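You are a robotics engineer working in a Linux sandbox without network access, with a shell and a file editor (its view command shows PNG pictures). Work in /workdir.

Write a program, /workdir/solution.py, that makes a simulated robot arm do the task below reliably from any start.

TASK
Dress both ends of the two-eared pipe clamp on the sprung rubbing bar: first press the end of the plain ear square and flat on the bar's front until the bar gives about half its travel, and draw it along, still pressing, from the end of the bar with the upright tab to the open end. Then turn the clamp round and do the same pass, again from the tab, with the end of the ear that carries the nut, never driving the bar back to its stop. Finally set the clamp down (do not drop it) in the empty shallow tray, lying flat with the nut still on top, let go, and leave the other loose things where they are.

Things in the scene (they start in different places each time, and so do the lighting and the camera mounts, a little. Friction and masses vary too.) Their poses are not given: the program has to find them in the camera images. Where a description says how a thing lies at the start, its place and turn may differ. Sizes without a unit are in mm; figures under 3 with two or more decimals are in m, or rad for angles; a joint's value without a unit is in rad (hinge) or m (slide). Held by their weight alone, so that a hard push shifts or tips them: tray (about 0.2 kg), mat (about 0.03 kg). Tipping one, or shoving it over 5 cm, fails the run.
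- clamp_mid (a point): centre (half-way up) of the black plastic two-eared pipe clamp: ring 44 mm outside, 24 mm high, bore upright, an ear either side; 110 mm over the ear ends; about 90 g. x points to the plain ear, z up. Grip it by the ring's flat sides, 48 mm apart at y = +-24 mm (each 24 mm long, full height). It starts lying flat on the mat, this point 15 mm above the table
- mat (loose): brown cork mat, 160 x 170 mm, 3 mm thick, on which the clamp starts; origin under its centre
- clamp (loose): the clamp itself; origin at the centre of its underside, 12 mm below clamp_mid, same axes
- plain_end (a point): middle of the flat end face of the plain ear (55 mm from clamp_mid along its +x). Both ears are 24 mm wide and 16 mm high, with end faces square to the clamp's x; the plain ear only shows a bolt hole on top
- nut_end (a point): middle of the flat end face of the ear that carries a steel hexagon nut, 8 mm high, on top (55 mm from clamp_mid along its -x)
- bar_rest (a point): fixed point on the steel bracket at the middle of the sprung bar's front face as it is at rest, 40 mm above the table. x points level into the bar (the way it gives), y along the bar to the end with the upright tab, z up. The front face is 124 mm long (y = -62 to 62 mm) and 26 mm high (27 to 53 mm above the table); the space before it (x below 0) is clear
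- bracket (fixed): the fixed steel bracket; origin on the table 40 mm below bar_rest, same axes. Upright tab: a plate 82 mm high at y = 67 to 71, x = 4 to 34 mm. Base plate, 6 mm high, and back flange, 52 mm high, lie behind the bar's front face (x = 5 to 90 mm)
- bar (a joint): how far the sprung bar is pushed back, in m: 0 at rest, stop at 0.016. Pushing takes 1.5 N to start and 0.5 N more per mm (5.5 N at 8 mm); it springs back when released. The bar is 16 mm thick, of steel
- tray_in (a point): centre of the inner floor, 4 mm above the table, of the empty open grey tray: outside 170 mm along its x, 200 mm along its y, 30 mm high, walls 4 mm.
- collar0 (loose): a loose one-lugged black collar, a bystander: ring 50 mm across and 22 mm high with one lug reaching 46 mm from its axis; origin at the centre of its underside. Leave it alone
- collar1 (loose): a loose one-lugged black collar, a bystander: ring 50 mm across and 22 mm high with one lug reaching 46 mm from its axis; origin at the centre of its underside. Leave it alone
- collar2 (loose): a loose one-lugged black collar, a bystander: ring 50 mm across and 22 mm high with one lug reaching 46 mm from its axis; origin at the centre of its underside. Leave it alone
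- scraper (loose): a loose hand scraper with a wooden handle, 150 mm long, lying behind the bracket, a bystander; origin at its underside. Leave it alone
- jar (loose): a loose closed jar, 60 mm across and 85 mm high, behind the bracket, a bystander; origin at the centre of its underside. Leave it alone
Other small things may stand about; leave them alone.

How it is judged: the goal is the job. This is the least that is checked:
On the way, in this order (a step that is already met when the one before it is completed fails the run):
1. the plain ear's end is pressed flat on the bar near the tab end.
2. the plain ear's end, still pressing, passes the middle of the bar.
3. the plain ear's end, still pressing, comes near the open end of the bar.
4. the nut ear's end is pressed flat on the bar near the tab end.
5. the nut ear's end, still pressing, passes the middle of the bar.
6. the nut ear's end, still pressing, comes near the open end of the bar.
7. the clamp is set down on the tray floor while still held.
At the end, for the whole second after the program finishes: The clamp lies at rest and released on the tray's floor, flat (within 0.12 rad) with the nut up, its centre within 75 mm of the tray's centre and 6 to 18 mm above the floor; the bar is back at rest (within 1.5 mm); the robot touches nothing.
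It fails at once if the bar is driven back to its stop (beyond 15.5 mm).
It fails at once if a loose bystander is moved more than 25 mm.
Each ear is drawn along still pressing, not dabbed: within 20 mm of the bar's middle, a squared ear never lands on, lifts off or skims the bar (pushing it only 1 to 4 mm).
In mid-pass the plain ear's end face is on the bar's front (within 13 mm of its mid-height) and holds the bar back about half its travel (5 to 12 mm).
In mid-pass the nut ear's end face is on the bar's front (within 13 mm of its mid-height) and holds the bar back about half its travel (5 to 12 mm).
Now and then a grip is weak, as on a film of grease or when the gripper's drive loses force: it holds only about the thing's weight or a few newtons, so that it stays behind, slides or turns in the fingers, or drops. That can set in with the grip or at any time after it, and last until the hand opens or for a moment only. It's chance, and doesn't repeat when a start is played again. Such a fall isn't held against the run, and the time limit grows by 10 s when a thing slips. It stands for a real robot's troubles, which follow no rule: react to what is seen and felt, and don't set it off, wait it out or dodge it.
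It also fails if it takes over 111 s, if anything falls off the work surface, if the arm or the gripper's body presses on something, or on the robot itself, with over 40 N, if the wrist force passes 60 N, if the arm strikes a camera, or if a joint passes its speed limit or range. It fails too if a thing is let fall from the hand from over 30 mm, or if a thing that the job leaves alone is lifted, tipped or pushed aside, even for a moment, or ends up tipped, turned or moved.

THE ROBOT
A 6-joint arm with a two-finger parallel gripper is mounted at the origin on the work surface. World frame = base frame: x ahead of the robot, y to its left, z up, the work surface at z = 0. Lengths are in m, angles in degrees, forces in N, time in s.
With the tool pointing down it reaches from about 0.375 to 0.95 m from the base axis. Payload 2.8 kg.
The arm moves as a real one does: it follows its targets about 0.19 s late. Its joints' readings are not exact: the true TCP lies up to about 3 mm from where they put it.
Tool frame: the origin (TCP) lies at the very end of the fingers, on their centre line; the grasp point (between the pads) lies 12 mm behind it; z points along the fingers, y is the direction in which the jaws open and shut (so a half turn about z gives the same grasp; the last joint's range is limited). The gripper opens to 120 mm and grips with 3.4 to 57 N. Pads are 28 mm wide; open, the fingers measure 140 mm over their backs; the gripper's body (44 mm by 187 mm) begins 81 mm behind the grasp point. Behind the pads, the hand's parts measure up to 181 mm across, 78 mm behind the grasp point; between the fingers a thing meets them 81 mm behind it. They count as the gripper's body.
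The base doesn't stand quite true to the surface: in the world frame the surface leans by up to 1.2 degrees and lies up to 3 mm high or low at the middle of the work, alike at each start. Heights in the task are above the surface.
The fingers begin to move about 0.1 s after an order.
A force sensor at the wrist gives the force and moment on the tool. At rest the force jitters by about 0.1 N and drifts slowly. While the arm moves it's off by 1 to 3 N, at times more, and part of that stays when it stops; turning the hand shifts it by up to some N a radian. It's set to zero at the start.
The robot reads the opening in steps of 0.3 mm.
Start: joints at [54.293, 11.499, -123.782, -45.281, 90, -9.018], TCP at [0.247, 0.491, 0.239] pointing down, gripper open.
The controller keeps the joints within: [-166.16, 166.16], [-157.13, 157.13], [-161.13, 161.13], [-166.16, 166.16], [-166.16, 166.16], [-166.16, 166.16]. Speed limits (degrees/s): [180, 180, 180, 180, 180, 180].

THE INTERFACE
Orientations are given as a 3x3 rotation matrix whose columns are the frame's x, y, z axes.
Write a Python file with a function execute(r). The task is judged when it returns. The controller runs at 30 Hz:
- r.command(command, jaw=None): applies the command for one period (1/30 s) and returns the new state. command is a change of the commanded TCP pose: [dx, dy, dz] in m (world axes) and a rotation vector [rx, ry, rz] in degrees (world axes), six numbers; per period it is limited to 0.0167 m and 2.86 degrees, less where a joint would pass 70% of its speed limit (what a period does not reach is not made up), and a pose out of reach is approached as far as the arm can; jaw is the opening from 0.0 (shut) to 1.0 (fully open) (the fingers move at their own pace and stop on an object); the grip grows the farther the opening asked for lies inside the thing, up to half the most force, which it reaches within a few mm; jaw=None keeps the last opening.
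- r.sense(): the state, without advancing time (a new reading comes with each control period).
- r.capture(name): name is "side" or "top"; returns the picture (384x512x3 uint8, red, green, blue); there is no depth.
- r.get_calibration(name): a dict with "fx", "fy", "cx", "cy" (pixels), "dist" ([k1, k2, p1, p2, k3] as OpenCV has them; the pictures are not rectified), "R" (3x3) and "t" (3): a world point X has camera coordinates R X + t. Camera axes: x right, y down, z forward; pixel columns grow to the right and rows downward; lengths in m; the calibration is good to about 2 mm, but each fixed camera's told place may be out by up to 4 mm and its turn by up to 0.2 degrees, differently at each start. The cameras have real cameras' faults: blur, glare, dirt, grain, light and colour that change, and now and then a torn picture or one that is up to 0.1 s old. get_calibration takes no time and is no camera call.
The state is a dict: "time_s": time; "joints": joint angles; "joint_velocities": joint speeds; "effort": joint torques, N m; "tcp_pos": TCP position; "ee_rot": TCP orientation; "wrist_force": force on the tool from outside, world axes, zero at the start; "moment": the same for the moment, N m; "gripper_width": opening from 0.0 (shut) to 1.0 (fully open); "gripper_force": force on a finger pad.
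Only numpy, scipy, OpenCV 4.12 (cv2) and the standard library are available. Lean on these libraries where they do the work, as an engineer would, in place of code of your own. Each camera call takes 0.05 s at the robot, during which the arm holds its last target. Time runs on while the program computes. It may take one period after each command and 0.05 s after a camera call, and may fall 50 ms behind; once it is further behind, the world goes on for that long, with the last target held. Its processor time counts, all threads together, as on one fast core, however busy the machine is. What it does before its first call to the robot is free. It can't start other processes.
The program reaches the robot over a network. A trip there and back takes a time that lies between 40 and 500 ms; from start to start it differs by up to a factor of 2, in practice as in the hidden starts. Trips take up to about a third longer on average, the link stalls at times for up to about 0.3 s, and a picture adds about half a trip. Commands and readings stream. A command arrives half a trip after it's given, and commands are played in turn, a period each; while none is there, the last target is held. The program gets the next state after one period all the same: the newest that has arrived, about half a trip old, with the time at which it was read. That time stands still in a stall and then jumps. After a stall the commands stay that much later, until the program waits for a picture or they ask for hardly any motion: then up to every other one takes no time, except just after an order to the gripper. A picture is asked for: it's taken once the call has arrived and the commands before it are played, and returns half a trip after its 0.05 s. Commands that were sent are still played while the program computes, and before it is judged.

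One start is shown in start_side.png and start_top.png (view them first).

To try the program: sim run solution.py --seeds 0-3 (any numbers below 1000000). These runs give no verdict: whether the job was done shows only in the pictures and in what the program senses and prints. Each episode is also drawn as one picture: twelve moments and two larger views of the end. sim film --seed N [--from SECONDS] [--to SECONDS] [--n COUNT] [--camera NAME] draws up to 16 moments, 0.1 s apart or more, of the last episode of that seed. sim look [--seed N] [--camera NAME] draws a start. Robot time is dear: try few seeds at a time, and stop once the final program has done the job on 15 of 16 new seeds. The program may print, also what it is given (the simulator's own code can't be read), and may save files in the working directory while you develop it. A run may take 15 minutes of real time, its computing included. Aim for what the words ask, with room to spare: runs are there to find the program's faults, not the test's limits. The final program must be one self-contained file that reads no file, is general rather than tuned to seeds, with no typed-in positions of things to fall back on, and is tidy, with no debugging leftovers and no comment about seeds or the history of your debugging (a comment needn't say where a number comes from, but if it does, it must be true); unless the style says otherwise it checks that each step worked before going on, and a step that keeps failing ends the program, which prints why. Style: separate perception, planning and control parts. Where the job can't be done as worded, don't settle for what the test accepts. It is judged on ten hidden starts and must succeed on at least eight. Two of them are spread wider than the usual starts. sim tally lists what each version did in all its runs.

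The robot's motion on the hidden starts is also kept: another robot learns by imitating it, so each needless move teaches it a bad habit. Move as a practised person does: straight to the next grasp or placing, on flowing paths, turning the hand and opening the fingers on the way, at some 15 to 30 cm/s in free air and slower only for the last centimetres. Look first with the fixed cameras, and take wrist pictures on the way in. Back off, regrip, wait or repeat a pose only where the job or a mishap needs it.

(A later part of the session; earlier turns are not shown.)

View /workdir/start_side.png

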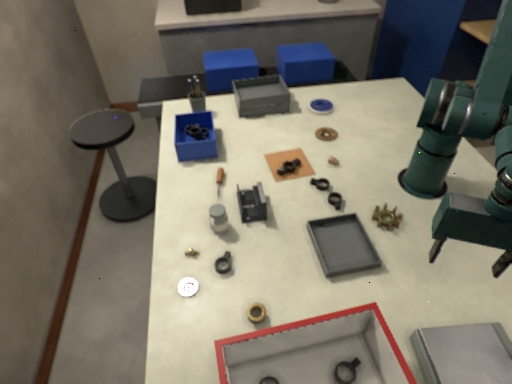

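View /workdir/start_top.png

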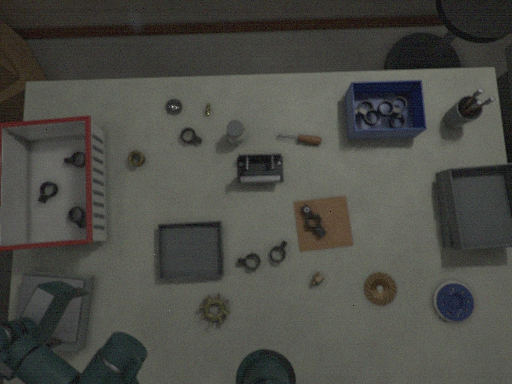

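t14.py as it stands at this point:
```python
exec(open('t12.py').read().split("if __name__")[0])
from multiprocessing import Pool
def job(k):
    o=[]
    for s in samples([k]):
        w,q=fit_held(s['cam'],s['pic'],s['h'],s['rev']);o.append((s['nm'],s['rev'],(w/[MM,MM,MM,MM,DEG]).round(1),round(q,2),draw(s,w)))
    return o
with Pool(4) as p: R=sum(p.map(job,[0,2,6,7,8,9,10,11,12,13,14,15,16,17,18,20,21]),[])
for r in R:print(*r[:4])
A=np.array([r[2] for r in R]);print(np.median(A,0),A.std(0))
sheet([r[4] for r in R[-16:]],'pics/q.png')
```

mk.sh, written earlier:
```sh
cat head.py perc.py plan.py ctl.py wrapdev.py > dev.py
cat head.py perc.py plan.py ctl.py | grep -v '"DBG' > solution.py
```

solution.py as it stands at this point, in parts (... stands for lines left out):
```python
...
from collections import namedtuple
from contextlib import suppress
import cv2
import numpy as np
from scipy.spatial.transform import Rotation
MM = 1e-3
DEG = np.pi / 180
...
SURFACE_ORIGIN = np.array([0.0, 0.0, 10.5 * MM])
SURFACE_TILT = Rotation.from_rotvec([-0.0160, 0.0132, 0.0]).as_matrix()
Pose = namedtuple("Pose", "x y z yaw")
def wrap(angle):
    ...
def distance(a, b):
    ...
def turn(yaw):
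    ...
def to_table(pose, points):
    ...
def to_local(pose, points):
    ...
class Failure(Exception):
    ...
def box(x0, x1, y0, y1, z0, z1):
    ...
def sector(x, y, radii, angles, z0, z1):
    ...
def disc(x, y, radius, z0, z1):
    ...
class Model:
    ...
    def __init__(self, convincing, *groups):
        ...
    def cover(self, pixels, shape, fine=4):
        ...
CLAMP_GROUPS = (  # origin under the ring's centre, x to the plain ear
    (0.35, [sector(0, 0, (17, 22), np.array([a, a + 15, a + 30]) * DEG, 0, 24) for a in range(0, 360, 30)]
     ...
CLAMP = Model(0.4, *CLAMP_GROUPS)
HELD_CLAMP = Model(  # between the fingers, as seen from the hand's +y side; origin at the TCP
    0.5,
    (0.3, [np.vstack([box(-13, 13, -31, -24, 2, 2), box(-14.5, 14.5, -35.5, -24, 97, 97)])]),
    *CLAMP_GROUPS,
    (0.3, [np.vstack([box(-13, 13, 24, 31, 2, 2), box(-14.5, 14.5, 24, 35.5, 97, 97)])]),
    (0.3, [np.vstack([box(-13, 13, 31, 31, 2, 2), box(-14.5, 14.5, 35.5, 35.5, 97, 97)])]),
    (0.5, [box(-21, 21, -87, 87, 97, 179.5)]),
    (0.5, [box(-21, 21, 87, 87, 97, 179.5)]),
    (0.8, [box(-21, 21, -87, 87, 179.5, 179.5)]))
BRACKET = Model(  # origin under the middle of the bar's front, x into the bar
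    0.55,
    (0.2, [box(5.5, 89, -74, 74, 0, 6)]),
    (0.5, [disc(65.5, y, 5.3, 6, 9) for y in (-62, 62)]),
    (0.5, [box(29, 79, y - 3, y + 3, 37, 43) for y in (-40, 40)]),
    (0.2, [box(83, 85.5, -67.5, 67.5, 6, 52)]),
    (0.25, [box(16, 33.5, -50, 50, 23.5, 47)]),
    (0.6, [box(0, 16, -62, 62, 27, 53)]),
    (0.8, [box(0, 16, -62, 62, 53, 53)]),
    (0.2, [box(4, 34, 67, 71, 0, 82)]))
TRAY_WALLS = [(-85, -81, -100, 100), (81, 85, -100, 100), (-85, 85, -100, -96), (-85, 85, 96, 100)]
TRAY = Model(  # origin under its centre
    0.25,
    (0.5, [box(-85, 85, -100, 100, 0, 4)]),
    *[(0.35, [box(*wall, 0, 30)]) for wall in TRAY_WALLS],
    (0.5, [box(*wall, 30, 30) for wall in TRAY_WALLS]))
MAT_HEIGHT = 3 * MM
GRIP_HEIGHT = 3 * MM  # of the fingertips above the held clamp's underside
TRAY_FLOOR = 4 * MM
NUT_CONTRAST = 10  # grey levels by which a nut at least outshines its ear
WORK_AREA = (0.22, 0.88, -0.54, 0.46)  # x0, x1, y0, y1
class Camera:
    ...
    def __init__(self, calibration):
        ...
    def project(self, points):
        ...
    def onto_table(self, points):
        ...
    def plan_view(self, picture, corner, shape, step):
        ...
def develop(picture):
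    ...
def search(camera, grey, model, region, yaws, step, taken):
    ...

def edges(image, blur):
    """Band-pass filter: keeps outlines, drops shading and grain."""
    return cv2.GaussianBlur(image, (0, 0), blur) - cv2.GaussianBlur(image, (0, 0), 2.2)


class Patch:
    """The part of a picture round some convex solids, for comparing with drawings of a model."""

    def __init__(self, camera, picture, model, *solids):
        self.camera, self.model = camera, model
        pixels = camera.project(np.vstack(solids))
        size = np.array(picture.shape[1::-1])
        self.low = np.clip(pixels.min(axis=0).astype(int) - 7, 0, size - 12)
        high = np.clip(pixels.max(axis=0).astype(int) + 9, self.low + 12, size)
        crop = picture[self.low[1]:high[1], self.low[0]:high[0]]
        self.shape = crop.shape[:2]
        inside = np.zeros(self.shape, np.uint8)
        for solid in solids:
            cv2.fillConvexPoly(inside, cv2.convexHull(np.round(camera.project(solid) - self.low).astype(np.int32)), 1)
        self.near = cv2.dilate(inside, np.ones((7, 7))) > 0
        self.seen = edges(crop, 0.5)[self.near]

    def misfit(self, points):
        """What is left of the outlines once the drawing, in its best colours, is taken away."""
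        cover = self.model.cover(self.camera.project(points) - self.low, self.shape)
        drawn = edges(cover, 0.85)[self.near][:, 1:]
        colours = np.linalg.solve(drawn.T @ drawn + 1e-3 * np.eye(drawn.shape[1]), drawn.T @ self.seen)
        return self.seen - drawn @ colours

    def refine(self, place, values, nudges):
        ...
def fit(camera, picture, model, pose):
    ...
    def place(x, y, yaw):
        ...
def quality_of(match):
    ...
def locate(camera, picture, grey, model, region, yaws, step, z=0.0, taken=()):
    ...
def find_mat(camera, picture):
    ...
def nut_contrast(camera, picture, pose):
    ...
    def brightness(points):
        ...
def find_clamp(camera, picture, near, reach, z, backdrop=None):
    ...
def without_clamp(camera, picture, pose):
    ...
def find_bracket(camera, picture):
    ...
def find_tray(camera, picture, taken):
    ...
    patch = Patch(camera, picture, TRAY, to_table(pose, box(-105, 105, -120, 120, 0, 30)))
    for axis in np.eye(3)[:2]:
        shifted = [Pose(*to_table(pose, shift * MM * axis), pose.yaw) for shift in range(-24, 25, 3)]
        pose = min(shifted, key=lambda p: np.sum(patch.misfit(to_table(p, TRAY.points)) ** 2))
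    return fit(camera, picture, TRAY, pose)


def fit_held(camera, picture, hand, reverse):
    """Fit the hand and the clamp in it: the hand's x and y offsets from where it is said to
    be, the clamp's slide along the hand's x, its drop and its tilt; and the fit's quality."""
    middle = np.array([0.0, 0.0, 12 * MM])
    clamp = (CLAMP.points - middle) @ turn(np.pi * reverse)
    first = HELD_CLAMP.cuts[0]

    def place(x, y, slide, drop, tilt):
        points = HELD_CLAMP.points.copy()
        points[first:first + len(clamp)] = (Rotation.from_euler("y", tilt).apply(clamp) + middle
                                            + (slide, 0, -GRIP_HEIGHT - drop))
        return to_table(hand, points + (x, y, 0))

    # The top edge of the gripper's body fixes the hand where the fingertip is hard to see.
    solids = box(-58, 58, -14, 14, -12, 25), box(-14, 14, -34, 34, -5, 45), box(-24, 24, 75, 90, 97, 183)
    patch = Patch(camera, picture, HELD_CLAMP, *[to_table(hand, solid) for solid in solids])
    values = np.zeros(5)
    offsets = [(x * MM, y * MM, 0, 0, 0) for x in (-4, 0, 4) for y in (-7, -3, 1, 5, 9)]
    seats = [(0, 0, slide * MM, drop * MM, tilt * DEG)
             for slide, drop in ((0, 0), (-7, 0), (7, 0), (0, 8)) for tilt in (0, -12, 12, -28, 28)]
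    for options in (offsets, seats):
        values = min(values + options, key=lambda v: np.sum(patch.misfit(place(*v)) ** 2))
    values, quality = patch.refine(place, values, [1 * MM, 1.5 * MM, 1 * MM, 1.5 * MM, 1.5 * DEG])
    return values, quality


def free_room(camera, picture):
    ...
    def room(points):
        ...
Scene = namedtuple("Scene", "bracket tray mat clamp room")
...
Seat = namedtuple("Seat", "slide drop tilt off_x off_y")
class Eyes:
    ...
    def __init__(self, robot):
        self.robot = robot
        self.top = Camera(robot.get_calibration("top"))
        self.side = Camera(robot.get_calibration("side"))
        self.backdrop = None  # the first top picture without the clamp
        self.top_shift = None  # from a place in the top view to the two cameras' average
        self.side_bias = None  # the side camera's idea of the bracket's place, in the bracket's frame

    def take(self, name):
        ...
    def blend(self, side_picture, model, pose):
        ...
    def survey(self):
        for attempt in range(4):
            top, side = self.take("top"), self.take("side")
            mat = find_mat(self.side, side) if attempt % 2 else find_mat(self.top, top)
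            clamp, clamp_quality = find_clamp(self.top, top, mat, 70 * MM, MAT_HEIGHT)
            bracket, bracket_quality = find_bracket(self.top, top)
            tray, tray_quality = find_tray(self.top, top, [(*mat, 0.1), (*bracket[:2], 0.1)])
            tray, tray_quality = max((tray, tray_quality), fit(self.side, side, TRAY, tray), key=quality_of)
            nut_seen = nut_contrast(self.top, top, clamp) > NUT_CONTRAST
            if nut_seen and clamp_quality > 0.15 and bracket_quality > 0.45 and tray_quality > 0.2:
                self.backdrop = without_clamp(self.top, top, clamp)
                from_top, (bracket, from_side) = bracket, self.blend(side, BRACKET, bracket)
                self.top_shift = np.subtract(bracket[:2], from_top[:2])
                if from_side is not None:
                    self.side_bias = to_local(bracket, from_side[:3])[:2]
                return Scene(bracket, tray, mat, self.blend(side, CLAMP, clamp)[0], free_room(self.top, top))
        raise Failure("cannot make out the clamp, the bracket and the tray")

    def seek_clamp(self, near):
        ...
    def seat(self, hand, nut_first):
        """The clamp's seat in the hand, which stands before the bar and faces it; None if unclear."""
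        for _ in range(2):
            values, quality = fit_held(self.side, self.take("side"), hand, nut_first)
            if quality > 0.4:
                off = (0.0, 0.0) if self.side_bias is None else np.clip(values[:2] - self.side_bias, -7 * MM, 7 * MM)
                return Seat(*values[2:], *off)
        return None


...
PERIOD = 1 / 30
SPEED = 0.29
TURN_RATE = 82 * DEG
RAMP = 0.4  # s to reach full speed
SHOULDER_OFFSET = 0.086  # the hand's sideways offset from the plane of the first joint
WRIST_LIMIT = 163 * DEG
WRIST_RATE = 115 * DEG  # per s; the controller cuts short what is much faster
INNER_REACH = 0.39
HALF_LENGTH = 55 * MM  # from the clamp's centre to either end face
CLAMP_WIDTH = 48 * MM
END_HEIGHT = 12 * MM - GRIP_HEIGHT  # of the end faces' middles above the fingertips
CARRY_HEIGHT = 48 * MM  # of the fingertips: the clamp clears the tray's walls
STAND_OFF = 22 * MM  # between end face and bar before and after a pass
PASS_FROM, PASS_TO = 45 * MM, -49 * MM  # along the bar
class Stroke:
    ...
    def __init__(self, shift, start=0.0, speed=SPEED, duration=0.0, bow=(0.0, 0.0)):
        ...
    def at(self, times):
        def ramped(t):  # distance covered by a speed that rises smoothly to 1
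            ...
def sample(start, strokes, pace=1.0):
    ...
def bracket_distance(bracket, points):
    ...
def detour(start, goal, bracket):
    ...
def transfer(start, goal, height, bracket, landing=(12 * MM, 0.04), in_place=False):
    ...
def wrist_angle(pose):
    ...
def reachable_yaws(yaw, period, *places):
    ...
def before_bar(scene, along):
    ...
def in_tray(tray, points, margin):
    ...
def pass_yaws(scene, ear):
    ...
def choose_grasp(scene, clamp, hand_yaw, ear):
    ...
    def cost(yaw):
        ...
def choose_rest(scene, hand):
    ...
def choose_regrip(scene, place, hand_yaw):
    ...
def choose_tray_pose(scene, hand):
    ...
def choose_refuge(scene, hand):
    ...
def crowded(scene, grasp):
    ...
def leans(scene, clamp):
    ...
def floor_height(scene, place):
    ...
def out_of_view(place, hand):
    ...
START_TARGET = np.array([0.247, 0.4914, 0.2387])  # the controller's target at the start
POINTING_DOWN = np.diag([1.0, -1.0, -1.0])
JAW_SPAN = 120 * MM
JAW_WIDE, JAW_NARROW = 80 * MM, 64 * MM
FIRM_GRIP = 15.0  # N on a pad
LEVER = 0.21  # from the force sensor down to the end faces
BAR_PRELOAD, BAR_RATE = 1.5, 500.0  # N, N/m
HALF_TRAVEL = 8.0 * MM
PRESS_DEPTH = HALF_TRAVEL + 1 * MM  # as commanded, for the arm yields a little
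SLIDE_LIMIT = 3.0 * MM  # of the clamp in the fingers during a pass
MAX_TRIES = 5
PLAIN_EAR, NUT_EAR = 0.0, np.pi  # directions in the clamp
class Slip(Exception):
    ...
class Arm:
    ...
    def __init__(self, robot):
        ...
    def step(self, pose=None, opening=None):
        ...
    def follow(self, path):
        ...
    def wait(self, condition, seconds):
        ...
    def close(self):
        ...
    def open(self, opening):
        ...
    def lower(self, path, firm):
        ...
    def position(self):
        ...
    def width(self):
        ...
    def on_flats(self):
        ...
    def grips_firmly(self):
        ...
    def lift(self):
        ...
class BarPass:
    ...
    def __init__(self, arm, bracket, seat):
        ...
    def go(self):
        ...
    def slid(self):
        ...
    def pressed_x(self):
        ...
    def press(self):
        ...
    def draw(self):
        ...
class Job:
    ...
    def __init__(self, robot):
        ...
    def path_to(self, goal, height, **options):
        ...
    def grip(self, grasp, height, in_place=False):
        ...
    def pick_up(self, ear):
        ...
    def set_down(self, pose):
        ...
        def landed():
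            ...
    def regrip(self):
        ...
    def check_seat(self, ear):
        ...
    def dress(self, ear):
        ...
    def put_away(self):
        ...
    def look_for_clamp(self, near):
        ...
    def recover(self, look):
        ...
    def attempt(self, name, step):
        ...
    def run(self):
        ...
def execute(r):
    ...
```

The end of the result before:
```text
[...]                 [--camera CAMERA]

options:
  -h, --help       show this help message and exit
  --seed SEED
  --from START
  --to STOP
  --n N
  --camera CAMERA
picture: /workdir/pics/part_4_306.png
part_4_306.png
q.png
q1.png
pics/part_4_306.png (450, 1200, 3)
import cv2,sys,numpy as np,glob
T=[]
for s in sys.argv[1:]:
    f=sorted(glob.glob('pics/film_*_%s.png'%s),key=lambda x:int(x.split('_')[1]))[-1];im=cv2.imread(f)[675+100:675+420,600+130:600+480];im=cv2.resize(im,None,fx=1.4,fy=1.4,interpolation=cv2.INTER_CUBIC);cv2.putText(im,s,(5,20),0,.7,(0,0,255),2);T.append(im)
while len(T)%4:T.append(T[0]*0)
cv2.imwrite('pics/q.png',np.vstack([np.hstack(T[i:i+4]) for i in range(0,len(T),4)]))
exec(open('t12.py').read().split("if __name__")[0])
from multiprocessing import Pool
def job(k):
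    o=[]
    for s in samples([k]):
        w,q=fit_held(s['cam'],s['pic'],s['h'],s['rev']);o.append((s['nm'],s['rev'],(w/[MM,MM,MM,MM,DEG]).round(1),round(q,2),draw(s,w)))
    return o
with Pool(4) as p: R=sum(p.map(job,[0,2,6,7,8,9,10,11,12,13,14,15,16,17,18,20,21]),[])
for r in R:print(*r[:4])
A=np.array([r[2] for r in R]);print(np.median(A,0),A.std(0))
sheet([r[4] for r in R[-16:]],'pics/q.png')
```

```bash
cd /workdir && cat > diffs.py <<'E'
import subprocess,sys,cv2,numpy as np
T=[]
for s in sys.argv[1:]:
    f=subprocess.run(['sim','film','--seed',s,'--n','2','--camera','top'],capture_output=True,text=True).stdout.split()[-1]
    im=cv2.imread(f).astype(np.float32);a,b=[cv2.GaussianBlur(x.mean(2),(0,0),.8) for x in(im[:,:600],im[:,600:])]
    n=lambda x:x/cv2.GaussianBlur(x,(0,0),25)
    o=np.clip(np.dstack([n(a),n(a),n(b)])*170,0,255).astype(np.uint8)[100:400,110:560]
    cv2.putText(o,s,(5,20),0,.7,(0,0,255),2);T.append(o)
while len(T)%4:T.append(T[0]*0)
cv2.imwrite('pics/d.png',np.vstack([np.hstack(T[i:i+4]) for i in range(0,len(T),4)]))
E
python3 diffs.py $(seq 300 315); cat t12.py; sim run dev.py --seeds 313
```

View /workdir/pics/d.png

```text
exec(open('solution.py').read())
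import pickle,sys
cv2.setNumThreads(1)
def samples(ks):
  for k in ks:
    D=pickle.load(open('logs/%03d.pkl'%k,'rb'));cam=Camera(D['cal']['side']);P=D['P']
    Q=[P[0][1],P[1][1]]
    class R:
        get_calibration=lambda s,n:D['cal'][n]
        capture=lambda s,n:Q.pop(0)
    e=Eyes(R());sc=e.survey()
    for n,im,s,i in P[2:]:
        if n=='top' or abs(s['moment']).max()>.3:continue
        l=D['L'][i-1];h=Pose(*((l['cp']-SURFACE_ORIGIN)@SURFACE_TILT),sc.bracket.yaw)
        # nut first once a full pass has been made
        done=any(abs(a['moment'][1])>.9 and to_local(sc.bracket,a['tcp_pos'])[1]<-.035 and a['wrist_force'][2]<3 for a in D['L'][:i])
        yield dict(cam=cam,pic=develop(im),first=develop(P[1][1]),h=h,rev=done,nm='%d %.1f'%(k,s['time_s']),bias=e.side_bias,sc=sc,D=D,i=i)
def draw(s,w):
    cam,pic,h=s['cam'],s['pic'],s['h'];mid=np.array([0,0,.012]);c=Rotation.from_euler('y',w[4]).apply((CLAMP.points-mid)@turn(np.pi*s['rev']))+mid+(w[2],0,-.003-w[3])
    P=HELD_CLAMP.points.copy();P[16:16+len(c)]=c;px=cam.project(to_table(h,P+(w[0],w[1],0)));low=cam.project(np.array([h[:3]]))[0].astype(int)-(30,40)
    im=cv2.resize(pic[low[1]:low[1]+56,low[0]:low[0]+56],None,fx=7,fy=7,interpolation=cv2.INTER_CUBIC);im=(255*np.clip(im/im.max(),0,1)**.6).astype(np.uint8)
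    pp=np.split(((px-low+.5)*7-.5).astype(np.int32),HELD_CLAMP.cuts)
    for part in pp[:1]+pp[15:]: cv2.polylines(im,[cv2.convexHull(part)],True,(255,0,0),1)
    cv2.putText(im,s['nm'],(4,16),0,.6,(0,0,255),2);return im
def sheet(T,name):
    while len(T)%4:T.append(T[0]*0)
    cv2.imwrite(name,np.vstack([np.hstack(T[i:i+4]) for i in range(0,len(T),4)])[...,::-1])
if __name__=='__main__':
    sheet([draw(s,fit_held(s['cam'],s['pic'],s['h'],s['rev'])[0]) for s in samples([20,21])],'pics/q.png')
    D=pickle.load(open('logs/019.pkl','rb'));cam=Camera(D['cal']['top']);P=develop(D['P'][0][1]);m=find_mat(cam,P);print(m,find_clamp(cam,P,m,.07,.003))
    cv2.imwrite('pics/p.png',cv2.resize(np.hstack([D['P'][0][1],D['P'][1][1]]),None,fx=1.9,fy=1.9,interpolation=cv2.INTER_CUBIC)[...,::-1])
seed 313: ran (87.99 s, 1.96 s of it while the program computed)
  peaks (forces smoothed over 0.04 s; joint_speed as a share of its limit): {'wrist_N': 18.4, 'joint_speed': 0.6}
  printed:
    DBG q [ 0.63  0.85  0.69 71.04  5.39]
    DBG scene [[0.529, 0.096, 0.0, -0.04], [0.419, 0.257, 0.0, -0.159], [0.477, -0.288, 0.003, 0.985]]
    DBG grip 5.3 width 47.8 force 28.5 lag 0.3
    DBG held [-1.9 -2.9 -8.7 -2.8 11.9] 0.75
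    dressing the plain ear: the clamp has shifted in the fingers (at 8.6 s)
    DBG down 11.6 dz 2.4 force 5.7
    DBG grip 12.7 width 47.8 force 28.5 lag 2.5
    DBG held [-2.3 -2.4  3.  -0.8  2.8] 0.72
    DBG pass t 19.5 touch -2.5 exp -1.2 start 44.8 give 8.0..9.8 dz -1.3..0.1 slide 0.2..0.5 yend -43.4
    Pass made with the bar held back 8.0 to 9.8 mm.
    DBG down 23.9 dz -2.4 force 2.7
    DBG grip 27.8 width 47.8 force 28.5 lag 0.1
    DBG held [-2.1 -2.6 -2.1  7.7 -6.4] 0.75
    dressing the nut ear: the clamp has shifted in the fingers (at 31.1 s)
    DBG down 34.3 dz -0.0 force 2.6
    DBG grip 35.3 width 47.8 force 28.5 lag 2.4
    DBG held [-2.1 -2.1 -1.4  7.8 -8. ] 0.73
    dressing the nut ear: the clamp has shifted in the fingers (at 38.5 s)
    DBG down 42.2 dz -0.6 force 2.6
    DBG seek [ 0.479 -0.279  0.     3.086] 0.41 46.367355 4.0130615
    DBG grip 49.5 width 47.8 force 28.5 lag 0.3
    DBG held [-2.3 -2.9 -1.2  9.  -8.9] 0.73
    dressing the nut ear: the clamp has shifted in the fingers (at 52.7 s)
    DBG down 55.9 dz 0.2 force 3.7
    DBG seek [ 0.48  -0.279  0.     3.08 ] 0.42 47.42363 2.3235855
    DBG grip 63.3 width 47.8 force 28.5 lag 0.3
    DBG held [-2.4 -2.9 -1.8  7.4 -5.9] 0.74
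    dressing the nut ear: the clamp has shifted in the fingers (at 66.5 s)
    DBG down 69.7 dz 0.2 force 2.6
    DBG seek [ 0.479 -0.279  0.     3.087] 0.41 69.43021 3.1027832
    DBG grip 76.7 width 47.8 force 28.5 lag 0.3
    DBG held [-2.3 -2.5 -1.7  7.5 -5.6] 0.73
    dressing the nut ear: the clamp has shifted in the fingers (at 79.9 s)
    DBG down 83.1 dz 0.2 force 2.8
    DBG seek [ 0.48  -0.28   0.     3.089] 0.37 52.166946 4.2038116
    Stopped: dressing the nut ear keeps failing
    log 22
seed 313 drawn, picture: /workdir/pics/film_85_313.png
1 run
```

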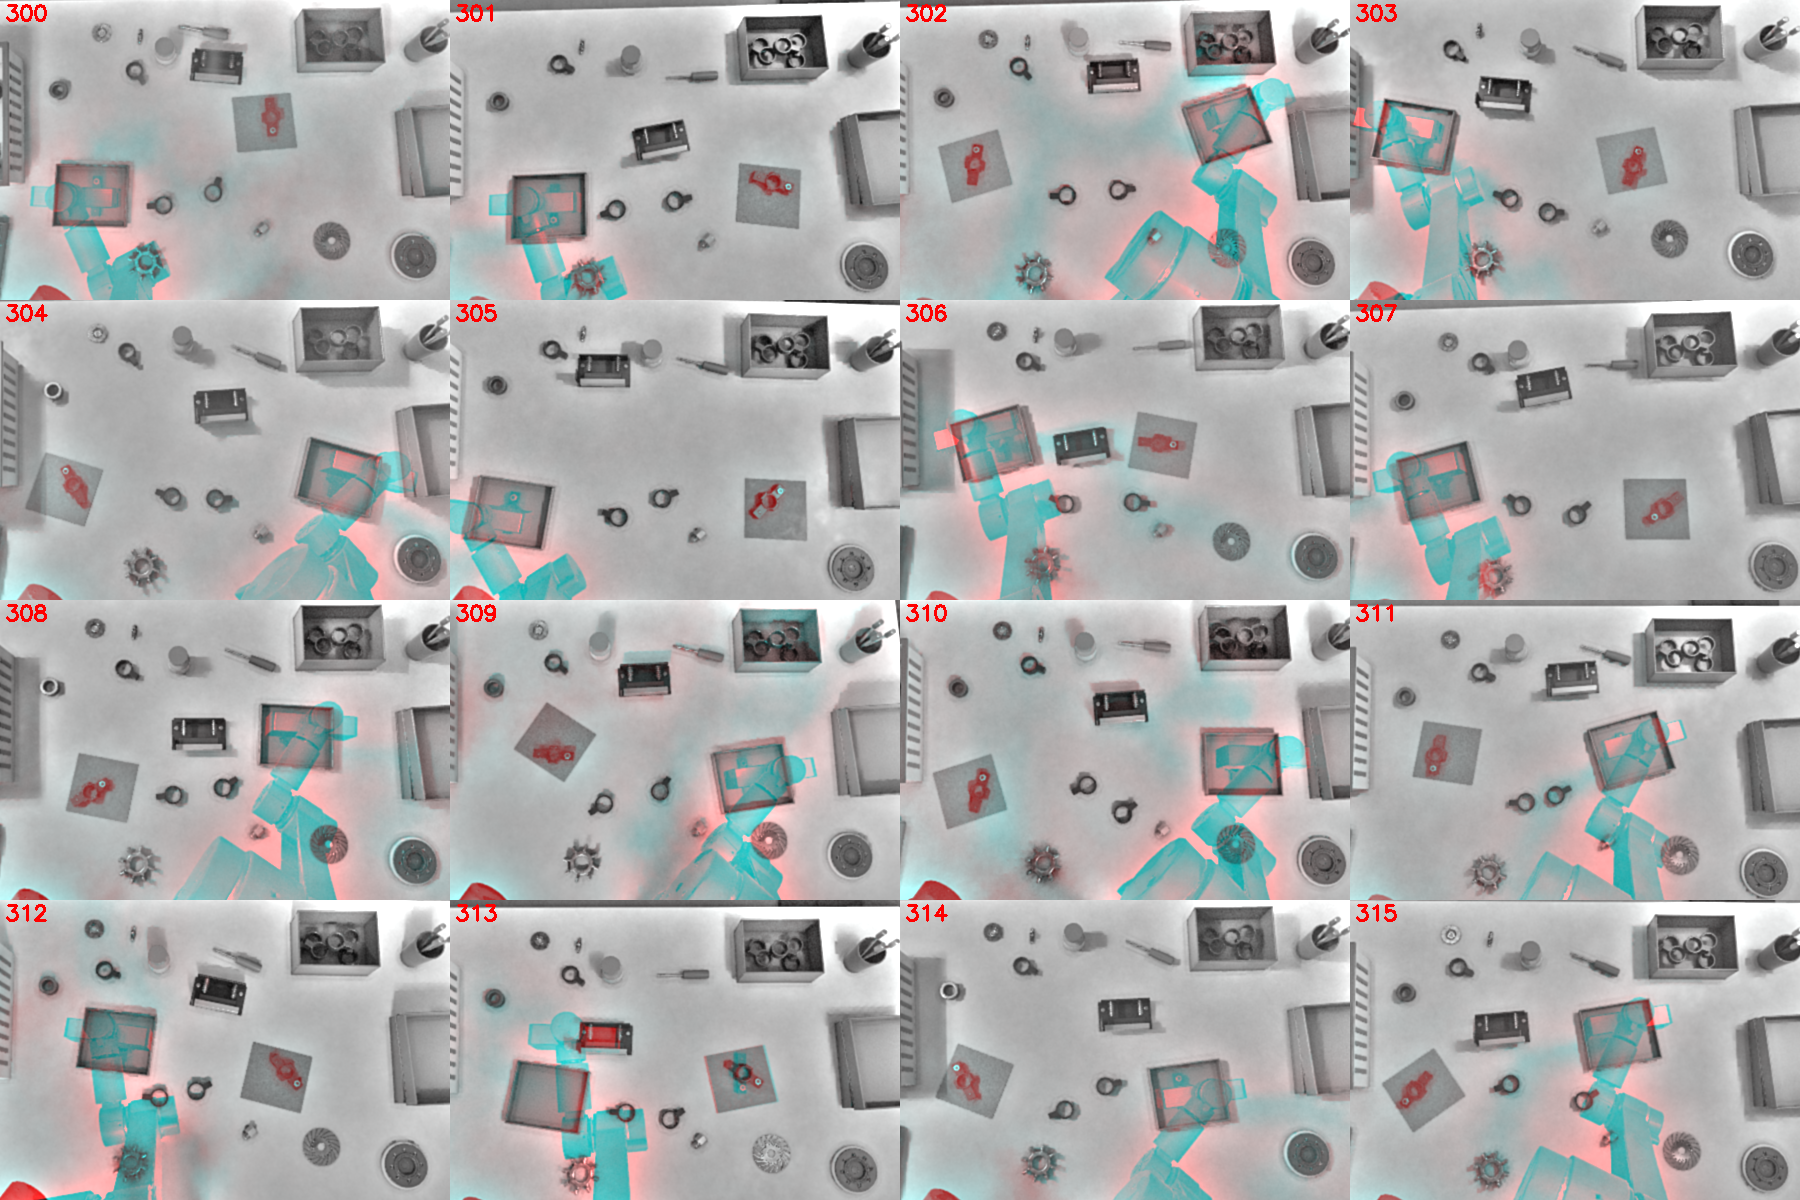

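```bash
cd /workdir && cat > t15.py <<'E'
exec(open('t12.py').read().split("if __name__")[0])
S=list(samples([22]));T=[draw(s,fit_held(s['cam'],s['pic'],s['h'],s['rev'])[0]) for s in S]
T.append(draw(dict(S[0],pic=S[0]['first']),np.zeros(5)))
sheet(T,'pics/q.png')
E
python3 t15.py; python3 t14.py > base.txt; cat base.txt; python3 t15.py
```

View /workdir/pics/q.png

```text
0 8.7 False [-1.2  3.6  0.9 -1.2  0.2] 0.72
0 25.1 True [-1.2  3.7 -3.3  0.6 -1. ] 0.71
2 14.5 False [-2.5  0.1 -9.8  6.7 -4. ] 0.72
2 23.1 False [-2.9  2.4 -0.7  1.3 -0.1] 0.77
2 31.9 False [-2.8  2.5  0.2  0.6  0.5] 0.77
2 40.6 False [-3.1  1.8 -1.   1.6  0.3] 0.76
6 15.1 False [ -1.7   1.5 -10.3   0.5   0.1] 0.76
6 28.9 True [-2.4  0.8 -1.4 -0.3  1. ] 0.78
7 7.8 False [ 0.6 -2.6  1.1  2.7 -0.4] 0.73
7 21.7 True [ 1.6 -2.5  2.7  1.2 -0.7] 0.73
8 7.5 False [-2.8 -2.8 -2.1 -0.9  1.9] 0.57
8 21.1 True [-3.2 -2.2  1.3 -1.6  0.8] 0.55
9 7.7 False [-2.2  6.1 -4.4  1.3  1.6] 0.76
9 21.4 True [-1.5  6.3 -1.1 -0.5 -1.1] 0.77
10 15.7 False [-0.3 -6.6  2.2  0.8  0.6] 0.76
10 29.6 True [-0.5 -5.4  3.2 -0.2  0.2] 0.78
11 13.2 False [ 1.  -3.3 -1.  -0.2  2. ] 0.63
11 26.1 False [-0.2 -3.1 -0.1 -0.   2.5] 0.63
11 36.6 False [-0.  -3.8 -0.4 -0.6  2. ] 0.65
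11 50.0 True [ 0.2 -3.1  1.6 -0.5  1.4] 0.66
12 14.9 False [-3.7  3.7 -4.   0.5  1.1] 0.64
12 28.7 True [-3.2  3.  -0.2 -1.1 -1.7] 0.66
12 40.3 True [-3.9  4.7  2.3  0.   0.7] 0.63
12 51.6 True [-3.8  4.4  2.1 -0.7  0.3] 0.62
13 6.5 False [ 1.1 -4.7 -1.1 -0.5  2. ] 0.62
13 13.8 False [-0.8 -2.  -2.9  0.1  1.2] 0.62
13 27.1 True [ 0.2 -3.8 -0.2 -0.5  1.5] 0.64
14 6.8 False [-4.8  1.   2.2  0.5  3.3] 0.57
14 18.2 False [-4.8  0.   2.2  1.2  2.6] 0.59
14 41.7 True [-4.9 -0.7  0.8  0.5  2.2] 0.62
15 8.6 False [-5.4 -1.4 -5.2  2.3 -0.4] 0.55
15 22.3 True [-6.4 -1.5  2.8  1.  -0.4] 0.48
16 8.8 False [-5.4 -1.5 -5.6  1.7 -0.1] 0.55
16 22.6 True [-6.  -1.  -0.6  1.6 -1.5] 0.51
17 6.7 False [-4.7  1.1  1.8  0.7  3. ] 0.57
17 20.9 True [-4.4 -2.  -0.6 -0.8  1.9] 0.64
18 7.7 False [-2.7 -3.1 -2.5 -0.5  2.1] 0.56
18 21.3 True [-2.5 -2.5  1.2 -1.2  2. ] 0.57
20 8.8 False [-0.8 -6.1 -3.9  3.2 -3. ] 0.55
20 13.8 False [-0.7 -4.4 -0.4  1.4 -1.7] 0.52
20 28.4 True [-1.6 -5.7 -1.1  3.4 -2.4] 0.53
21 9.0 False [ 1.2  3.9 -1.2  1.7 -0.9] 0.51
21 13.6 False [ 1.2  5.7 -0.2 -0.3  0.2] 0.53
21 28.6 True [ 0.4  4.2 -0.8  3.  -0.6] 0.49
21 33.4 True [ 1.2  7.3 -0.1 -1.3 -0.3] 0.53
21 43.8 True [ 1.4  7.1  2.6 -0.4 -0.4] 0.51
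[-1.95 -0.85 -0.4   0.5   0.3 ] [2.2229098  3.78047729 2.925709   1.53187926 1.57293538]
```

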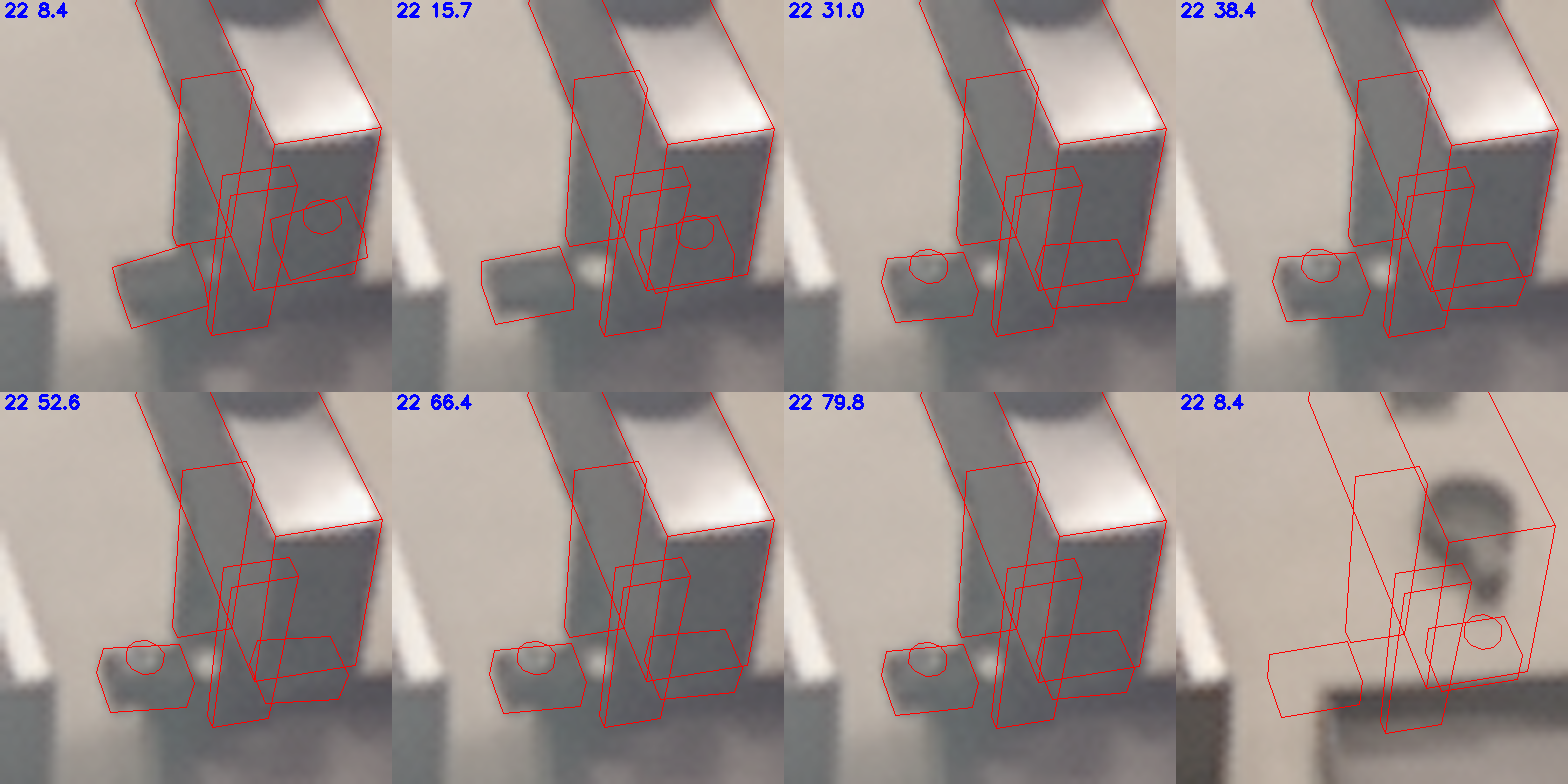

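```bash
cd /workdir && cp perc.py perc_v16.py && cp ctl.py ctl_v16.py && cp solution.py solution_v16.py && python3 - <<'E'
s=open('perc.py').read()
s=s.replace('''    """The part of a picture round some convex solids, for comparing with drawings of a model."""

    def __init__(self, camera, picture, model, *solids):''','''    """The part of a picture round some convex solids, for comparing with drawings of a model.
    The model is drawn on a plain ground, or on a `backdrop`: an earlier picture without it."""

    def __init__(self, camera, picture, model, *solids, backdrop=None):''')
s=s.replace('''        crop = picture[self.low[1]:high[1], self.low[0]:high[0]]
        self.shape = crop.shape[:2]
''','''        window = np.s_[self.low[1]:high[1], self.low[0]:high[0]]
        crop = picture[window]
        self.shape = crop.shape[:2]
        self.ground = None if backdrop is None else (backdrop[window] - backdrop[window].mean()).mean(axis=2) / 100
''')
s=s.replace('''        drawn = edges(cover, 0.85)[self.near][:, 1:]
''','''        drawn = edges(cover, 0.85)[self.near][:, 1:]
        if self.ground is not None:
            drawn = np.c_[drawn, edges(cv2.GaussianBlur(cover[..., 0], (0, 0), 0.7) * self.ground, 0.5)[self.near]]
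''')
s=s.replace("def fit_held(camera, picture, hand, reverse):","def fit_held(camera, picture, backdrop, hand, reverse):")
s=s.replace("*[to_table(hand, solid) for solid in solids])","*[to_table(hand, solid) for solid in solids], backdrop=backdrop)")
s=s.replace('''        self.backdrop = None  # the first top picture without the clamp
''','''        self.backdrop = None  # the first top picture without the clamp
        self.side_backdrop = None  # the first side picture
''')
s=s.replace("self.backdrop = without_clamp(self.top, top, clamp)","self.backdrop, self.side_backdrop = without_clamp(self.top, top, clamp), side")
s=s.replace('''fit_held(self.side, self.take("side"), hand''','''fit_held(self.side, self.take("side"), self.side_backdrop, hand''')
open('perc.py','w').write(s)
E
sh mk.sh; sed -i "s/fit_held(s\['cam'\],s\['pic'\],/fit_held(s['cam'],s['pic'],s['first'],/; s/20,21\])/20,21,22])/" t14.py t15.py; python3 t14.py > new.txt; paste new.txt <(cut -d' ' -f4- base.txt)
```

```text
0 8.7 False [-1.2  3.7  1.  -1.3  0.1] 0.72	[-1.2  3.6  0.9 -1.2  0.2] 0.72
0 25.1 True [-1.2  3.7 -3.2  0.8 -0.7] 0.71	[-1.2  3.7 -3.3  0.6 -1. ] 0.71
2 14.5 False [-2.5  0.2 -9.8  6.6 -4.2] 0.72	[-2.5  0.1 -9.8  6.7 -4. ] 0.72
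2 23.1 False [-2.8  2.6 -0.5  0.9 -0.2] 0.77	[-2.9  2.4 -0.7  1.3 -0.1] 0.77
2 31.9 False [-2.8  2.5  0.3  0.8  0.4] 0.77	[-2.8  2.5  0.2  0.6  0.5] 0.77
2 40.6 False [-3.   2.  -0.7  1.4  0.2] 0.76	[-3.1  1.8 -1.   1.6  0.3] 0.76
6 15.1 False [ -1.7   1.7 -10.2   0.6  -0.2] 0.76	[ -1.7   1.5 -10.3   0.5   0.1] 0.76
6 28.9 True [-2.4  0.8 -1.3 -0.4  1.3] 0.78	[-2.4  0.8 -1.4 -0.3  1. ] 0.78
7 7.8 False [ 1.2 -2.   0.6  2.   0.2] 0.78	[ 0.6 -2.6  1.1  2.7 -0.4] 0.73
7 21.7 True [ 2.1 -2.   2.2  1.  -1.6] 0.78	[ 1.6 -2.5  2.7  1.2 -0.7] 0.73
8 7.5 False [-2.8 -2.9 -2.4 -0.8  1.6] 0.72	[-2.8 -2.8 -2.1 -0.9  1.9] 0.57
8 21.1 True [-2.9 -2.3  1.2 -1.6  0.9] 0.69	[-3.2 -2.2  1.3 -1.6  0.8] 0.55
9 7.7 False [-2.2  5.6 -4.3  1.9  1.7] 0.76	[-2.2  6.1 -4.4  1.3  1.6] 0.76
9 21.4 True [-1.4  6.3 -1.2  0.1 -0.6] 0.77	[-1.5  6.3 -1.1 -0.5 -1.1] 0.77
10 15.7 False [-0.2 -6.5  2.   0.4  1.1] 0.79	[-0.3 -6.6  2.2  0.8  0.6] 0.76
10 29.6 True [-0.6 -5.6  3.2  0.4 -0. ] 0.8	[-0.5 -5.4  3.2 -0.2  0.2] 0.78
11 13.2 False [ 1.1 -3.1 -1.6  0.   1.3] 0.79	[ 1.  -3.3 -1.  -0.2  2. ] 0.63
11 26.1 False [-0.  -2.6 -0.5  0.2  1.4] 0.8	[-0.2 -3.1 -0.1 -0.   2.5] 0.63
11 36.6 False [ 0.  -3.7 -1.2 -0.4  1.8] 0.75	[-0.  -3.8 -0.4 -0.6  2. ] 0.65
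11 50.0 True [ 0.4 -2.8  1.2 -0.6  1.1] 0.76	[ 0.2 -3.1  1.6 -0.5  1.4] 0.66
12 14.9 False [-3.7  3.7 -2.8  0.3  0.7] 0.69	[-3.7  3.7 -4.   0.5  1.1] 0.64
12 28.7 True [-3.2  2.8 -0.1 -0.6 -1.5] 0.71	[-3.2  3.  -0.2 -1.1 -1.7] 0.66
12 40.3 True [-3.9  4.7  2.8 -0.3  0.2] 0.68	[-3.9  4.7  2.3  0.   0.7] 0.63
12 51.6 True [-3.8  4.5  2.6 -0.7 -0.4] 0.66	[-3.8  4.4  2.1 -0.7  0.3] 0.62
13 6.5 False [ 1.2 -4.4 -1.7 -0.5  1.1] 0.8	[ 1.1 -4.7 -1.1 -0.5  2. ] 0.62
13 13.8 False [-0.7 -1.8 -3.  -1.5  3.8] 0.78	[-0.8 -2.  -2.9  0.1  1.2] 0.62
13 27.1 True [ 0.2 -3.7 -0.7 -0.8  2.3] 0.81	[ 0.2 -3.8 -0.2 -0.5  1.5] 0.64
14 6.8 False [-4.7  1.5  3.  -0.   3.6] 0.64	[-4.8  1.   2.2  0.5  3.3] 0.57
14 18.2 False [-4.8  0.4  3.1  0.6  3.9] 0.65	[-4.8  0.   2.2  1.2  2.6] 0.59
14 41.7 True [-4.9 -0.6  1.   0.3  3.1] 0.67	[-4.9 -0.7  0.8  0.5  2.2] 0.62
15 8.6 False [-5.1 -0.7 -3.4  1.3 -0.9] 0.79	[-5.4 -1.4 -5.2  2.3 -0.4] 0.55
15 22.3 True [-6.1 -1.   2.7  1.  -0.9] 0.73	[-6.4 -1.5  2.8  1.  -0.4] 0.48
16 8.8 False [-5.1 -0.7 -4.3  1.1 -0.4] 0.79	[-5.4 -1.5 -5.6  1.7 -0.1] 0.55
16 22.6 True [-5.7 -0.7  0.   1.2 -0.9] 0.74	[-6.  -1.  -0.6  1.6 -1.5] 0.51
17 6.7 False [-4.6  1.3  3.2  0.1  3.6] 0.64	[-4.7  1.1  1.8  0.7  3. ] 0.57
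17 20.9 True [-4.3 -1.9  0.  -1.3  2.6] 0.7	[-4.4 -2.  -0.6 -0.8  1.9] 0.64
18 7.7 False [-2.6 -3.  -2.8 -0.9  2. ] 0.71	[-2.7 -3.1 -2.5 -0.5  2.1] 0.56
18 21.3 True [-2.5 -2.6  0.8 -1.1  1.7] 0.73	[-2.5 -2.5  1.2 -1.2  2. ] 0.57
20 8.8 False [-0.6 -6.4 -3.6  3.1 -2.2] 0.73	[-0.8 -6.1 -3.9  3.2 -3. ] 0.55
20 13.8 False [-0.5 -3.5 -0.3  0.7 -2.1] 0.7	[-0.7 -4.4 -0.4  1.4 -1.7] 0.52
20 28.4 True [-1.5 -3.8 -1.   1.3 -2.8] 0.7	[-1.6 -5.7 -1.1  3.4 -2.4] 0.53
21 9.0 False [ 1.3  4.1 -0.4  1.  -0.2] 0.56	[ 1.2  3.9 -1.2  1.7 -0.9] 0.51
21 13.6 False [ 1.1  5.4  0.6 -0.3  1.1] 0.59	[ 1.2  5.7 -0.2 -0.3  0.2] 0.53
21 28.6 True [-0.4 -3.1 -1.7 10.3  0. ] 0.57	[ 0.4  4.2 -0.8  3.  -0.6] 0.49
21 33.4 True [ 1.   6.3  0.2 -0.5  0. ] 0.58	[ 1.2  7.3 -0.1 -1.3 -0.3] 0.53
21 43.8 True [ 1.4  7.   3.  -0.5 -0.3] 0.57	[ 1.4  7.1  2.6 -0.4 -0.4] 0.51
22 8.4 False [-2.2 -2.3 -8.  -3.3 11.2] 0.86	  0.5   0.3 ] [2.2229098  3.78047729 2.925709   1.53187926 1.57293538]
22 15.7 False [-2.5 -2.1  2.1 -0.5  1.8] 0.86	
22 31.0 True [-2.2 -2.2 -2.2  3.3  0.1] 0.87	
22 38.4 True [-2.4 -1.9 -1.4  2.2  0.3] 0.86	
22 52.6 True [-2.6 -2.7 -1.4  2.9  0.1] 0.85	
22 66.4 True [-2.7 -2.7 -1.7  4.2 -1.5] 0.86	
22 79.8 True [-2.4 -2.1 -1.3  2.1  2.6] 0.86	
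[-2.4 -1.8 -0.5  0.3  0.2] [2.05919691 3.42725137 2.91943805 2.0753482  2.21265334]
```

```bash
cd /workdir && cat > t16.py <<'E'
exec(open('t12.py').read().split("if __name__")[0])
from multiprocessing import Pool
def fh(camera, picture, backdrop, hand, reverse):
    middle = np.array([0.0, 0.0, 12 * MM])
    clamp = (CLAMP.points - middle) @ turn(np.pi * reverse)
    first = HELD_CLAMP.cuts[0]
    def place(x, y, slide, drop=0., tilt=0.):
        points = HELD_CLAMP.points.copy()
        points[first:first + len(clamp)] = (Rotation.from_euler("y", tilt).apply(clamp) + middle + (slide, 0, -GRIP_HEIGHT - drop))
        return to_table(hand, points + (x, y, 0))
    solids = box(-58, 58, -14, 14, -12, 25), box(-14, 14, -34, 34, -5, 45), box(-24, 24, 75, 90, 97, 183)
    patch = Patch(camera, picture, HELD_CLAMP, *[to_table(hand, solid) for solid in solids], backdrop=backdrop)
    def best(c): return min(c, key=lambda v: np.sum(patch.misfit(place(*v)) ** 2))
    v = best(np.array([(x, y, 0) for x in (-4, 0, 4) for y in (-7, -3, 1, 5, 9)]) * MM)
    v = best(v + np.array([(0, 0, s) for s in (-7, 0, 7)]) * MM)
    v, q = patch.refine(place, v, [1 * MM, 1.5 * MM, 1 * MM])
    w = best(np.r_[v,0,0] + [(0, 0, 0, d * MM, t * DEG) for d in (0, 8) for t in (0, -12, 12, -28, 28)])
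    w, p = patch.refine(place, w, [1 * MM, 1.5 * MM, 1 * MM, 1.5 * MM, 1.5 * DEG])
    return v,q,w,p
def job(k):
    o=[]
    for s in samples([k]):
        v,q,w,p=fh(s['cam'],s['pic'],s['first'],s['h'],s['rev']);o.append((s['nm'],(s['bias']*1e3).round(1) if s['bias'] is not None else None,(v/MM).round(1),round(q,3),(w/[MM,MM,MM,MM,DEG]).round(1),round(p,3),round((1-p)/(1-q),2)))
    return o
with Pool(4) as p: R=sum(p.map(job,[0,2,6,7,8,9,10,11,12,13,14,15,16,17,18,20,21,22]),[])
for r in R:print(*r)
E
python3 t16.py
```

```text
0 8.7 [-2.4  0.5] [-1.3  3.1  0.9] 0.717 [-1.2  4.   0.9 -1.6  0.5] 0.711 1.02
0 25.1 [-2.4  0.5] [-1.2  4.5 -3.2] 0.695 [-1.2  3.7 -3.2  0.7 -0.9] 0.707 0.96
2 14.5 [ 1.6 -3.8] [-1.8  2.  -9.1] 0.649 [-2.5  0.2 -9.6  6.5 -4.1] 0.714 0.81
2 23.1 [ 1.6 -3.8] [-2.8  2.8 -0.3] 0.769 [-2.8  2.6 -0.4  0.6  0.3] 0.768 1.0
2 31.9 [ 1.6 -3.8] [-2.7  2.7  0.5] 0.77 [-2.7  2.5  0.5  0.6  0.6] 0.768 1.01
2 40.6 [ 1.6 -3.8] [-2.8  2.5 -0.3] 0.761 [-3.1  1.9 -0.8  1.7  0.3] 0.761 1.0
6 15.1 [ 1.6 -3.8] [ -1.7   1.8 -10.1] 0.766 [ -1.7   1.7 -10.2   0.6  -0.1] 0.765 1.0
6 28.9 [ 1.6 -3.8] [-2.4  0.7 -1.1] 0.781 [-2.4  0.8 -1.5 -0.2  1. ] 0.783 0.99
7 7.8 [ 2.5 -1.7] [ 1.4 -0.9  0.7] 0.782 [ 1.2 -2.1  0.5  2.2  0.3] 0.78 1.01
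7 21.7 [ 2.5 -1.7] [ 2.2 -1.8  2. ] 0.783 [ 2.1 -2.2  2.2  0.8 -0.9] 0.784 1.0
8 7.5 [ 2.8 -4.2] [-2.9 -3.3 -2.6] 0.707 [-2.8 -2.9 -2.4 -0.8  1.6] 0.717 0.97
8 21.1 [ 2.8 -4.2] [-3.1 -2.8  1. ] 0.688 [-2.9 -2.2  1.  -1.6  0.7] 0.696 0.98
9 7.7 [0.3 2.8] [-2.2  6.7 -4.3] 0.753 [-2.1  6.3 -4.4  1.1  1.6] 0.758 0.98
9 21.4 [0.3 2.8] [-1.5  6.6 -1.4] 0.771 [-1.5  6.1 -1.3  0.1 -1.6] 0.779 0.96
10 15.7 [2.9 1.7] [-0.1 -6.2  1.9] 0.785 [-0.2 -6.6  2.1  0.5  1.4] 0.79 0.98
10 29.6 [2.9 1.7] [-0.5 -5.4  3.2] 0.803 [-0.5 -5.6  3.1  0.2  0. ] 0.803 1.0
11 13.2 [2.2 0.3] [ 1.1 -3.  -1.6] 0.793 [ 1.1 -3.2 -1.8 -0.3  1.9] 0.795 0.99
11 26.1 [2.2 0.3] [ 0.1 -2.5 -1.1] 0.795 [-0.  -2.7 -0.8 -0.2  1.9] 0.797 0.99
11 36.6 [2.2 0.3] [ 0.  -3.6 -0.9] 0.746 [ 0.1 -3.5 -0.7 -0.5  1.4] 0.746 1.0
11 50.0 [2.2 0.3] [ 0.3 -2.8  1.2] 0.763 [ 0.4 -2.8  1.3 -0.5  1.1] 0.762 1.0
12 14.9 [-3.1 -1.6] [-3.7  3.8 -2.3] 0.682 [-3.7  3.7 -2.6  0.4  0.9] 0.688 0.98
12 28.7 [-3.1 -1.6] [-3.2  2.4  0.2] 0.705 [-3.2  2.8  0.1 -0.8 -1.6] 0.714 0.97
12 40.3 [-3.1 -1.6] [-3.9  4.6  2.7] 0.687 [-3.9  4.8  2.7 -0.   0.1] 0.69 0.99
12 51.6 [-3.1 -1.6] [-3.8  4.   2.7] 0.66 [-3.8  4.5  2.5 -0.5 -0.3] 0.658 1.0
13 6.5 [2.2 0.3] [ 1.2 -4.6 -1.9] 0.8 [ 1.1 -4.6 -1.9 -0.5  1.9] 0.801 1.0
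13 13.8 [2.2 0.3] [-0.7 -1.7 -3.4] 0.781 [-0.8 -1.8 -3.1 -0.7  2.3] 0.789 0.96
13 27.1 [2.2 0.3] [ 0.2 -3.6 -0.7] 0.808 [ 0.2 -3.6 -0.6 -0.4  1.1] 0.807 1.0
14 6.8 [-0.1  0.9] [-4.7  1.6  2.4] 0.618 [-4.7  1.1  2.6  0.5  3.4] 0.635 0.95
14 18.2 [-0.1  0.9] [-4.7  0.8  3.3] 0.634 [-4.9  0.3  3.1  0.5  3.5] 0.652 0.95
14 41.7 [-0.1  0.9] [-4.9 -0.3  1.3] 0.664 [-4.9 -0.6  1.1  0.3  2.1] 0.67 0.98
15 8.6 None [-5.  -0.2 -3.3] 0.785 [-5.  -0.6 -3.3  1.3 -1. ] 0.785 1.0
15 22.3 None [-6.  -0.6  2.7] 0.731 [-6.1 -1.   2.8  1.  -1. ] 0.73 1.0
16 8.8 None [-5.  -0.2 -4.3] 0.785 [-5.  -0.7 -4.4  1.2 -0.6] 0.783 1.01
16 22.6 None [-5.7 -0.3  0.2] 0.734 [-5.7 -0.6  0.1  1.7 -2. ] 0.743 0.97
17 6.7 [-0.1  0.9] [-4.5  1.7  2.8] 0.625 [-4.7  1.1  2.6  0.4  3.1] 0.643 0.95
17 20.9 [-0.1  0.9] [-4.4 -2.2 -0.2] 0.693 [-4.4 -1.9  0.3 -1.3  2.1] 0.701 0.97
18 7.7 [ 2.8 -4.2] [-2.7 -3.3 -2.6] 0.7 [-2.6 -3.  -2.6 -0.6  1.9] 0.706 0.98
18 21.3 [ 2.8 -4.2] [-2.6 -3.   0.8] 0.718 [-2.4 -2.6  0.7 -1.1  1.7] 0.723 0.98
20 8.8 [0.7 0.1] [-0.7 -3.9 -4. ] 0.696 [-0.7 -5.6 -3.6  2.7 -2.7] 0.726 0.9
20 13.8 [0.7 0.1] [-0.8 -3.5 -0.1] 0.707 [-0.8 -3.4 -0.  -0.  -1.6] 0.71 0.99
20 28.4 [0.7 0.1] [-1.4 -3.  -1.4] 0.671 [-1.6 -4.9 -0.9  2.7 -2.6] 0.709 0.88
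21 9.0 [3.5 1.8] [ 1.3  4.7 -0.3] 0.574 [ 1.2  3.5 -0.9  1.7 -0.5] 0.566 1.02
21 13.6 [3.5 1.8] [1.1 5.4 0.3] 0.586 [ 1.1  5.5  0.3 -0.1  0.7] 0.589 0.99
21 28.6 [3.5 1.8] [ 0.4  6.2 -0.3] 0.578 [-0.3 -2.1 -1.5  9.2  0.3] 0.575 1.01
21 33.4 [3.5 1.8] [0.9 5.9 0.1] 0.578 [ 1.   6.2  0.1 -0.4  0.1] 0.58 1.0
21 43.8 [3.5 1.8] [1.3 6.6 2.8] 0.574 [ 1.3  6.9  2.9 -0.5  0.2] 0.574 1.0
22 8.4 [-0.4 -2.6] [-2.1 -2.2 -8.3] 0.851 [-2.3 -2.4 -9.1  5.5 -2. ] 0.881 0.8
22 15.7 [-0.4 -2.6] [-2.5 -2.1  2.2] 0.862 [-2.5 -2.2  2.  -0.4  1.6] 0.858 1.03
22 31.0 [-0.4 -2.6] [-2.1 -1.8 -2.2] 0.853 [-2.2 -2.2 -2.2  3.6 -0.8] 0.866 0.91
22 38.4 [-0.4 -2.6] [-2.4 -1.7 -0.9] 0.852 [-2.4 -2.  -1.5  2.   1.1] 0.861 0.94
22 52.6 [-0.4 -2.6] [-2.6 -2.4 -0.7] 0.84 [-2.6 -2.7 -1.4  1.2  2.4] 0.851 0.93
22 66.4 [-0.4 -2.6] [-2.7 -2.4 -1.5] 0.847 [-2.6 -2.6 -1.9  2.8  0.3] 0.858 0.93
22 79.8 [-0.4 -2.6] [-2.4 -1.7 -1.2] 0.843 [-2.5 -2.1 -1.5  2.5  1.8] 0.86 0.89
```

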